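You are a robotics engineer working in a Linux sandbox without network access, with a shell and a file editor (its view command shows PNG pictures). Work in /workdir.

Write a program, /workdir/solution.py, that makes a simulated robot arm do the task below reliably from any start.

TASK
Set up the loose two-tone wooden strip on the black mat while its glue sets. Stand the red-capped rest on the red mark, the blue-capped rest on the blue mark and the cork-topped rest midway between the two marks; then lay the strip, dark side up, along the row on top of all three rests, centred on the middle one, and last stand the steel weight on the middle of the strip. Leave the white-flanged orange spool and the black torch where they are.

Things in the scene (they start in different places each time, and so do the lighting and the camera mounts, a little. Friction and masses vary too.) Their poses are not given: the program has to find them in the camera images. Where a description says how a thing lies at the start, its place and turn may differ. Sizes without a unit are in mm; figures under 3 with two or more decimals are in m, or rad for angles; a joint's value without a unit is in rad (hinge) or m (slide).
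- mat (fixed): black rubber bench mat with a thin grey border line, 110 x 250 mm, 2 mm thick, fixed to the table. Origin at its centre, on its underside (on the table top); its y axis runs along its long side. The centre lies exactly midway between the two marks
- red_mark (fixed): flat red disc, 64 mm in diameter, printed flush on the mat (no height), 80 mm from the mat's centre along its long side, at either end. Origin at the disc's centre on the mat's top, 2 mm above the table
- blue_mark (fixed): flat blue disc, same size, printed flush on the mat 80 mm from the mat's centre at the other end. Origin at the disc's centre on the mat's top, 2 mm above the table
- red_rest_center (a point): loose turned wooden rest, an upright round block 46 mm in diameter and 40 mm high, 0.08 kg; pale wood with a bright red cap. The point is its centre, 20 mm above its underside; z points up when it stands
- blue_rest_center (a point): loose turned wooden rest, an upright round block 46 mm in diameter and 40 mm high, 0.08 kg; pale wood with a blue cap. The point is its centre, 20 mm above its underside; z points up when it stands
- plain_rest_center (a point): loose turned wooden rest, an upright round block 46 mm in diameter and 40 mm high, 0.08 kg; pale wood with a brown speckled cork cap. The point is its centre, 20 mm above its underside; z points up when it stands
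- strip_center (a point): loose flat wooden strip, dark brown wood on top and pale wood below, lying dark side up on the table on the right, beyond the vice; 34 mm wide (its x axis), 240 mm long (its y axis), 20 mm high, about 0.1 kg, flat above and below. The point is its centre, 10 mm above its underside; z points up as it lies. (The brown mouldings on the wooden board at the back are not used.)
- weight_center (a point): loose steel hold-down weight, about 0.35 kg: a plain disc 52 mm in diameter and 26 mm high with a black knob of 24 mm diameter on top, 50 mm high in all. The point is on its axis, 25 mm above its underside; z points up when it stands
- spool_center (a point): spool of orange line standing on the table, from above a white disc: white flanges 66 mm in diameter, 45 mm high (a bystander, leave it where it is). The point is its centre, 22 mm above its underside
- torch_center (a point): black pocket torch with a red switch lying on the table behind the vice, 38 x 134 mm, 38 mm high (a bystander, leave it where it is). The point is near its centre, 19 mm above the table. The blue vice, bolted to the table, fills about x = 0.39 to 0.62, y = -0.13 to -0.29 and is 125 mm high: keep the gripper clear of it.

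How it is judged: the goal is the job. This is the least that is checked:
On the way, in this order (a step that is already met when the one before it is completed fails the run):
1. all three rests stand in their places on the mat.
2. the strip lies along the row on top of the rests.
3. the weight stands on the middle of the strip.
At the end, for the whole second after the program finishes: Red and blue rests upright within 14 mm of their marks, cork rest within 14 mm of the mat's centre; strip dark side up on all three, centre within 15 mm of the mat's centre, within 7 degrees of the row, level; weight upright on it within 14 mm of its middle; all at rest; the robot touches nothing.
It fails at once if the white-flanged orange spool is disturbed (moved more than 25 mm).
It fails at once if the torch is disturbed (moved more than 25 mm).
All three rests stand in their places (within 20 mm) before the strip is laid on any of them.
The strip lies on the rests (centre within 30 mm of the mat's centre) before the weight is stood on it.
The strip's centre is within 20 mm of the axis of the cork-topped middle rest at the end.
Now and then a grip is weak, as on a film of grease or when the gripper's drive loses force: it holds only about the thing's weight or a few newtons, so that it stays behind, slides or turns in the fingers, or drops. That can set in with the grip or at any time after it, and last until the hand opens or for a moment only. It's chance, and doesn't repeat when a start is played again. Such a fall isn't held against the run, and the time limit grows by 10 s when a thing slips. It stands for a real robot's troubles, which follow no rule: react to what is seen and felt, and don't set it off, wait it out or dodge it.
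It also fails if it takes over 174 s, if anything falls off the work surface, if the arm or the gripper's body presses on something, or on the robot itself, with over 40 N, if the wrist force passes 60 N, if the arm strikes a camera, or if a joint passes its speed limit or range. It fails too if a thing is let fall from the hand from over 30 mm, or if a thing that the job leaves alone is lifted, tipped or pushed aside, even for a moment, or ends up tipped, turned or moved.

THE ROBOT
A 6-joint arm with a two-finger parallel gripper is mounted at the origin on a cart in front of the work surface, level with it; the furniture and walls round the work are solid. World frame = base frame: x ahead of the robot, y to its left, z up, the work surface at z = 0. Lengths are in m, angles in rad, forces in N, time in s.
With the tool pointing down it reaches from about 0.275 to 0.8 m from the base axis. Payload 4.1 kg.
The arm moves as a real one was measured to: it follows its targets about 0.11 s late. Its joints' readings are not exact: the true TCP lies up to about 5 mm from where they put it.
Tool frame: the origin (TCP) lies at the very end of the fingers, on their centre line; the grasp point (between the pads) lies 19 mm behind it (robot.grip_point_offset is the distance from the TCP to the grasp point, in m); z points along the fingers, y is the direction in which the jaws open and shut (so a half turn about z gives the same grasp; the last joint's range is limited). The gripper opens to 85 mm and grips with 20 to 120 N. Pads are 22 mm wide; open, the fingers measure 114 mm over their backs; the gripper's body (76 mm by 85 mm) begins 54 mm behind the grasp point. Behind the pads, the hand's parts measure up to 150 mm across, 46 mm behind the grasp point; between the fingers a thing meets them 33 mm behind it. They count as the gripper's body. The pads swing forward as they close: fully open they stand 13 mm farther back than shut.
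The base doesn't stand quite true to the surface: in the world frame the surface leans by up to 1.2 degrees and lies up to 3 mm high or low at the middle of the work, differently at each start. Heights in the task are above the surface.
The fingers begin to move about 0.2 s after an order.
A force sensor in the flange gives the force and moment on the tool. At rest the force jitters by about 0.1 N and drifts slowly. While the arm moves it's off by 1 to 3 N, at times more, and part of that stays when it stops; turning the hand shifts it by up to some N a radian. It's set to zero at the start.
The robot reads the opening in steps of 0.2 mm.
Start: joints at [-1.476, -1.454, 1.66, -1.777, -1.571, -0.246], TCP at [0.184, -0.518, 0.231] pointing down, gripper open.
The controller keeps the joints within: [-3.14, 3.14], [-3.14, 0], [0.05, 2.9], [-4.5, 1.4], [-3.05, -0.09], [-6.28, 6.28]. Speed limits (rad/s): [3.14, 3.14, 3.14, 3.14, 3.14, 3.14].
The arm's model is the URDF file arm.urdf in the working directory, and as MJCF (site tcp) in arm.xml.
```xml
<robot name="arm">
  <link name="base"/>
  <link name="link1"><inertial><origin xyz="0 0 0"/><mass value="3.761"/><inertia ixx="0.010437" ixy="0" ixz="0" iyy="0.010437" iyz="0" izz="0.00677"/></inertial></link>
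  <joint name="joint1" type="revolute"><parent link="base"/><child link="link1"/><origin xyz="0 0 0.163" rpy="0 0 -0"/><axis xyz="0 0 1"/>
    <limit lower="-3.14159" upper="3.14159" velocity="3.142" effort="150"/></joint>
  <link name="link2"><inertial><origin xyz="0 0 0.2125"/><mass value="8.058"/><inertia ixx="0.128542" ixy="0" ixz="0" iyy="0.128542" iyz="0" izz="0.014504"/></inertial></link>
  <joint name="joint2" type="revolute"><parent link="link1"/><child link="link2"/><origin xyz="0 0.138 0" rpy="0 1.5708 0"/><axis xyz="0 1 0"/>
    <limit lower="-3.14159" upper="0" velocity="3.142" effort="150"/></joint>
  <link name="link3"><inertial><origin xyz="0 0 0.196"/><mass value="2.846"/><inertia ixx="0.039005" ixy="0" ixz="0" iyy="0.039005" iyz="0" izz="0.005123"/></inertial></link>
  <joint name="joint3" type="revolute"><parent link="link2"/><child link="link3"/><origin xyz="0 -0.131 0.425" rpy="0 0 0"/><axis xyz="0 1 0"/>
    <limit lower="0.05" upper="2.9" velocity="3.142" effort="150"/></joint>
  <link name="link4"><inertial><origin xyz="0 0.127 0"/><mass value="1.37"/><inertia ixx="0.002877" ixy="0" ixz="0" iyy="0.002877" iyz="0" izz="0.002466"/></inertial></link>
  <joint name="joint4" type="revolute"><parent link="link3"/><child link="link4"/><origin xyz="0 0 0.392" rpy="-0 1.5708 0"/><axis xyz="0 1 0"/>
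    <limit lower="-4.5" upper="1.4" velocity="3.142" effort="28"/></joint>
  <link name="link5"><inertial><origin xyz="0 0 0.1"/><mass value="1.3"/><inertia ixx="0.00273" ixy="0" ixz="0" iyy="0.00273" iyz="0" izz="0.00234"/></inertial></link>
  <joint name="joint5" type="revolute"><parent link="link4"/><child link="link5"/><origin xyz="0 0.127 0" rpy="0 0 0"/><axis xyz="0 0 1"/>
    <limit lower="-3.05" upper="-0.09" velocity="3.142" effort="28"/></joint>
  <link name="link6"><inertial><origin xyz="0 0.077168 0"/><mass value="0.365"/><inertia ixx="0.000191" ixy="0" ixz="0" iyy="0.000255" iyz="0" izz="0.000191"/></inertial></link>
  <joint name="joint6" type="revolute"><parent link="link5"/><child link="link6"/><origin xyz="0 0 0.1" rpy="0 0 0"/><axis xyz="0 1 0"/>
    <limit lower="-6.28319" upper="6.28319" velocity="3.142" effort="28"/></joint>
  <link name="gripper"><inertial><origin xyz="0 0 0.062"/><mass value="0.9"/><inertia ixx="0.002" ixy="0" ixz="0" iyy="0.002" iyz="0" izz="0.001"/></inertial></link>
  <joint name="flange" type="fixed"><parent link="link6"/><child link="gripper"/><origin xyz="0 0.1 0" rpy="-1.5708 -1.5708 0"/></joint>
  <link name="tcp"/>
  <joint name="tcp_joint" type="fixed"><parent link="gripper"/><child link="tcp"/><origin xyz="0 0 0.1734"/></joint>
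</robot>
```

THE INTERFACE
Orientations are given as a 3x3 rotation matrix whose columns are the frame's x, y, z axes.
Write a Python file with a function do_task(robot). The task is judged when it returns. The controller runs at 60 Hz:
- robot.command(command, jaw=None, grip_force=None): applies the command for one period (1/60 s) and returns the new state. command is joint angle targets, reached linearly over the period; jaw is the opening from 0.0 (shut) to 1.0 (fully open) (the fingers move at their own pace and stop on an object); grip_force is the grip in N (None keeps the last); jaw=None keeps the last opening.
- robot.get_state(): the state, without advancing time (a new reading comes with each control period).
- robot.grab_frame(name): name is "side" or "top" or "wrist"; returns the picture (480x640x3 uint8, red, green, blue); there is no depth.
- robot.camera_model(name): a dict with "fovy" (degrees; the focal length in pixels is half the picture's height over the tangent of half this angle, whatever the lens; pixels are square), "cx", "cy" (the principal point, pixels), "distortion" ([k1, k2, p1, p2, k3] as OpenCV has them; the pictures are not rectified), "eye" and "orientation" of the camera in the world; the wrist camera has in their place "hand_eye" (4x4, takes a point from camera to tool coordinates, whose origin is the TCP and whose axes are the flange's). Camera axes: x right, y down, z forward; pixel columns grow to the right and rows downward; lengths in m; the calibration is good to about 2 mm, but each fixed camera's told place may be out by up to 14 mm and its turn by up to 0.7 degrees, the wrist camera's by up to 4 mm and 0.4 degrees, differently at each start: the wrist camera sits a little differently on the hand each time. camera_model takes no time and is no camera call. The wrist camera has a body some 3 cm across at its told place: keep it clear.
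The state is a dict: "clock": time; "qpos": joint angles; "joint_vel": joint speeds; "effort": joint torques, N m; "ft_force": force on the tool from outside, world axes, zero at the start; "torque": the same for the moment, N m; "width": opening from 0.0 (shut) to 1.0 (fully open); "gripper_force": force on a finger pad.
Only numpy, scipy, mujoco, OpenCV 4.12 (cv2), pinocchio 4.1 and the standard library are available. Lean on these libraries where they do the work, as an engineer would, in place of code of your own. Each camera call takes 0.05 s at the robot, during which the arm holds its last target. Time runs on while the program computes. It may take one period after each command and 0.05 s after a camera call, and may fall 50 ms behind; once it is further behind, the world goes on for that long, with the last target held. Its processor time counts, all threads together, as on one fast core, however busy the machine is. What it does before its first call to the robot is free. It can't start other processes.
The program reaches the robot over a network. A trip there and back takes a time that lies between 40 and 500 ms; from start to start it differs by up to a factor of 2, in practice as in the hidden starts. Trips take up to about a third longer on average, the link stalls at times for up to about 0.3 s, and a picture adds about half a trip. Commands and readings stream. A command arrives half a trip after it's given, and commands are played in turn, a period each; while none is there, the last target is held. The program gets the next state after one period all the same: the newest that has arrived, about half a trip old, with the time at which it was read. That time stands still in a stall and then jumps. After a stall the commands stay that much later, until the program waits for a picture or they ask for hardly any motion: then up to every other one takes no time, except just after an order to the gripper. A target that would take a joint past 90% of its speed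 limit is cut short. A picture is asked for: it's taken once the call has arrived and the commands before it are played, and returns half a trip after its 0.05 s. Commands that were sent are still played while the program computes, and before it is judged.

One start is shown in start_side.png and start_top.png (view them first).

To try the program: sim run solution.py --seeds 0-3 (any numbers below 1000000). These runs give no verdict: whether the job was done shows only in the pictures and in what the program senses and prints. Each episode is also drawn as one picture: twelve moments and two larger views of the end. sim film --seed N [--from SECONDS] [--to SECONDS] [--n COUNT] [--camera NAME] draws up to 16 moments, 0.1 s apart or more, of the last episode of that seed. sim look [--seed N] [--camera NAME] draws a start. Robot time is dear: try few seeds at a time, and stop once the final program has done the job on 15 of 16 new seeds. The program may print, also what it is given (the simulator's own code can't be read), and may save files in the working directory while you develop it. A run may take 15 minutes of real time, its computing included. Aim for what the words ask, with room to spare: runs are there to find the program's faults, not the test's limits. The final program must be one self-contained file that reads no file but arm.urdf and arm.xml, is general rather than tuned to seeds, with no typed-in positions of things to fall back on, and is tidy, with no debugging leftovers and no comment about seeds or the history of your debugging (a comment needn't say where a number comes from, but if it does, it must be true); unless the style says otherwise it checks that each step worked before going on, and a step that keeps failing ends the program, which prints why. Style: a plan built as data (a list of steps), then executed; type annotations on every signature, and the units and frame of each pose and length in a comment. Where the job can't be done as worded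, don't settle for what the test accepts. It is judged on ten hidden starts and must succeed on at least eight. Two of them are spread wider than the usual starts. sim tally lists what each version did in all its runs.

View /workdir/start_side.png

View /workdir/start_top.png

```bash
cd /workdir; ls -la; cat arm.xml; sim --help; nproc
```

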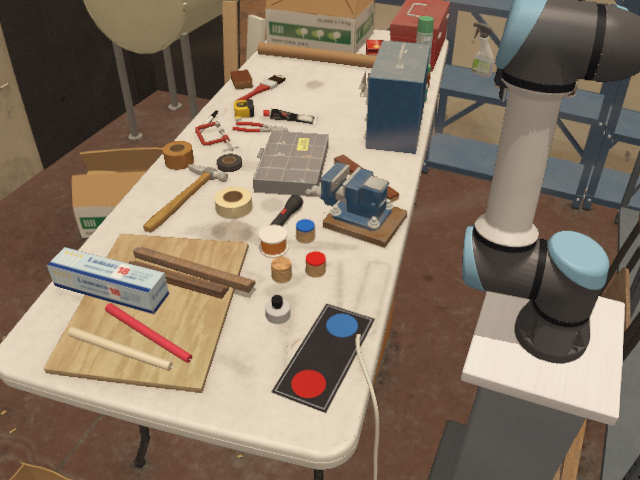

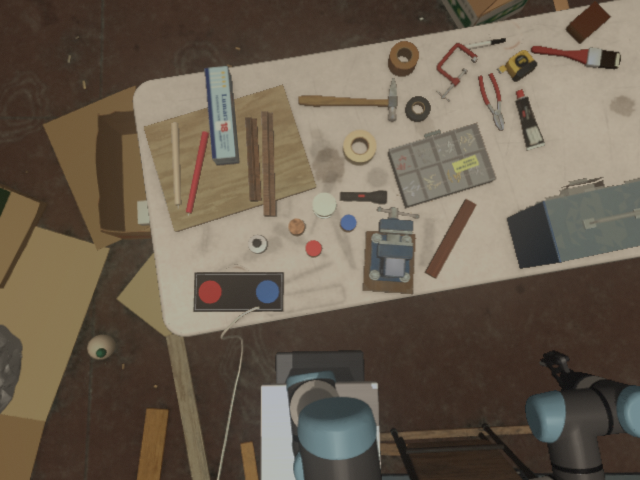

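```text
total 816
drwxr-xr-x  3 agent agent   4096 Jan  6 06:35 .
drwxr-xr-x 23 root  root    4096 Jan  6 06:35 ..
-rw-r--r--  1 agent agent   2853 Jan  1  1970 arm.urdf
-rw-r--r--  1 agent agent   1908 Jan  1  1970 arm.xml
drwxr-xr-x  2 agent agent   4096 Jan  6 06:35 pics
-rw-r--r--  1 agent agent 450787 Jan  1  1970 start_side.png
-rw-r--r--  1 agent agent 357662 Jan  1  1970 start_top.png
<mujoco model="arm">
  <compiler angle="radian" eulerseq="XYZ"/>
  <worldbody>
    <body name="link1" pos="0 0 0.163" euler="0 0 -0">
      <joint name="joint1" axis="0 0 1" range="-3.14159 3.14159" armature="2.92"/>
      <inertial pos="0 0 0" mass="3.761" fullinertia="0.010437 0.010437 0.00677 0 0 0"/>
      <body name="link2" pos="0 0.138 0" euler="0 1.5708 0">
        <joint name="joint2" axis="0 1 0" range="-3.14159 0" armature="2.92"/>
        <inertial pos="0 0 0.2125" mass="8.058" fullinertia="0.128542 0.128542 0.014504 0 0 0"/>
        <body name="link3" pos="0 -0.131 0.425" euler="0 0 0">
          <joint name="joint3" axis="0 1 0" range="0.05 2.9" armature="2.59"/>
          <inertial pos="0 0 0.196" mass="2.846" fullinertia="0.039005 0.039005 0.005123 0 0 0"/>
          <body name="link4" pos="0 0 0.392" euler="-0 1.5708 0">
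            <joint name="joint4" axis="0 1 0" range="-4.5 1.4" armature="0.302"/>
            <inertial pos="0 0.127 0" mass="1.37" fullinertia="0.002877 0.002877 0.002466 0 0 0"/>
            <body name="link5" pos="0 0.127 0" euler="0 0 0">
              <joint name="joint5" axis="0 0 1" range="-3.05 -0.09" armature="0.297"/>
              <inertial pos="0 0 0.1" mass="1.3" fullinertia="0.00273 0.00273 0.00234 0 0 0"/>
              <body name="link6" pos="0 0 0.1" euler="0 0 0">
                <joint name="joint6" axis="0 1 0" range="-6.28319 6.28319" armature="0.292"/>
                <inertial pos="0 0.077168 0" mass="0.365" fullinertia="0.000191 0.000255 0.000191 0 0 0"/>
                <body name="gripper" pos="0 0.1 0" euler="-1.5708 -1.5708 0">
                  <inertial pos="0 0 0.062" mass="0.9" diaginertia="0.002 0.002 0.001"/>
                  <site name="tcp" pos="0 0 0.1734"/>
                </body>
              </body>
            </body>
          </body>
        </body>
      </body>
    </body>
  </worldbody>
</mujoco>usage: sim [-h] {run,look,film,tally} ...

positional arguments:
  {run,look,film,tally}

options:
  -h, --help            show this help message and exit
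4
```

```bash
cd /workdir; for c in run look film tally; do sim $c --help; done; for s in 1 2 3 4 5 6; do sim look --seed $s --camera top; done; sim look --seed 1 --camera wrist; ls pics; python -c "import cv2,mujoco,scipy,sys;print(sys.version,mujoco.__version__,scipy.__version__)"
```

```text
usage: sim run [-h] [--seeds SEEDS] [--film] program

positional arguments:
  program

options:
  -h, --help     show this help message and exit
  --seeds SEEDS
  --film
usage: sim look [-h] [--seed SEED] [--camera CAMERA]

options:
  -h, --help       show this help message and exit
  --seed SEED
  --camera CAMERA
usage: sim film [-h] [--seed SEED] [--from START] [--to STOP] [--n N]
                [--camera CAMERA]

options:
  -h, --help       show this help message and exit
  --seed SEED
  --from START
  --to STOP
  --n N
  --camera CAMERA
usage: sim tally [-h] [program]

positional arguments:
  program

options:
  -h, --help  show this help message and exit
picture: /workdir/pics/look_1.png
picture: /workdir/pics/look_2.png
picture: /workdir/pics/look_3.png
picture: /workdir/pics/look_4.png
picture: /workdir/pics/look_5.png
picture: /workdir/pics/look_6.png
picture: /workdir/pics/look_7.png
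look_1.png
look_2.png
look_3.png
look_4.png
look_5.png
look_6.png
look_7.png
3.13.15 (main, Aug  5 2026, 12:25:43) [GCC 15.3.0] 3.10.0 1.16.1
```

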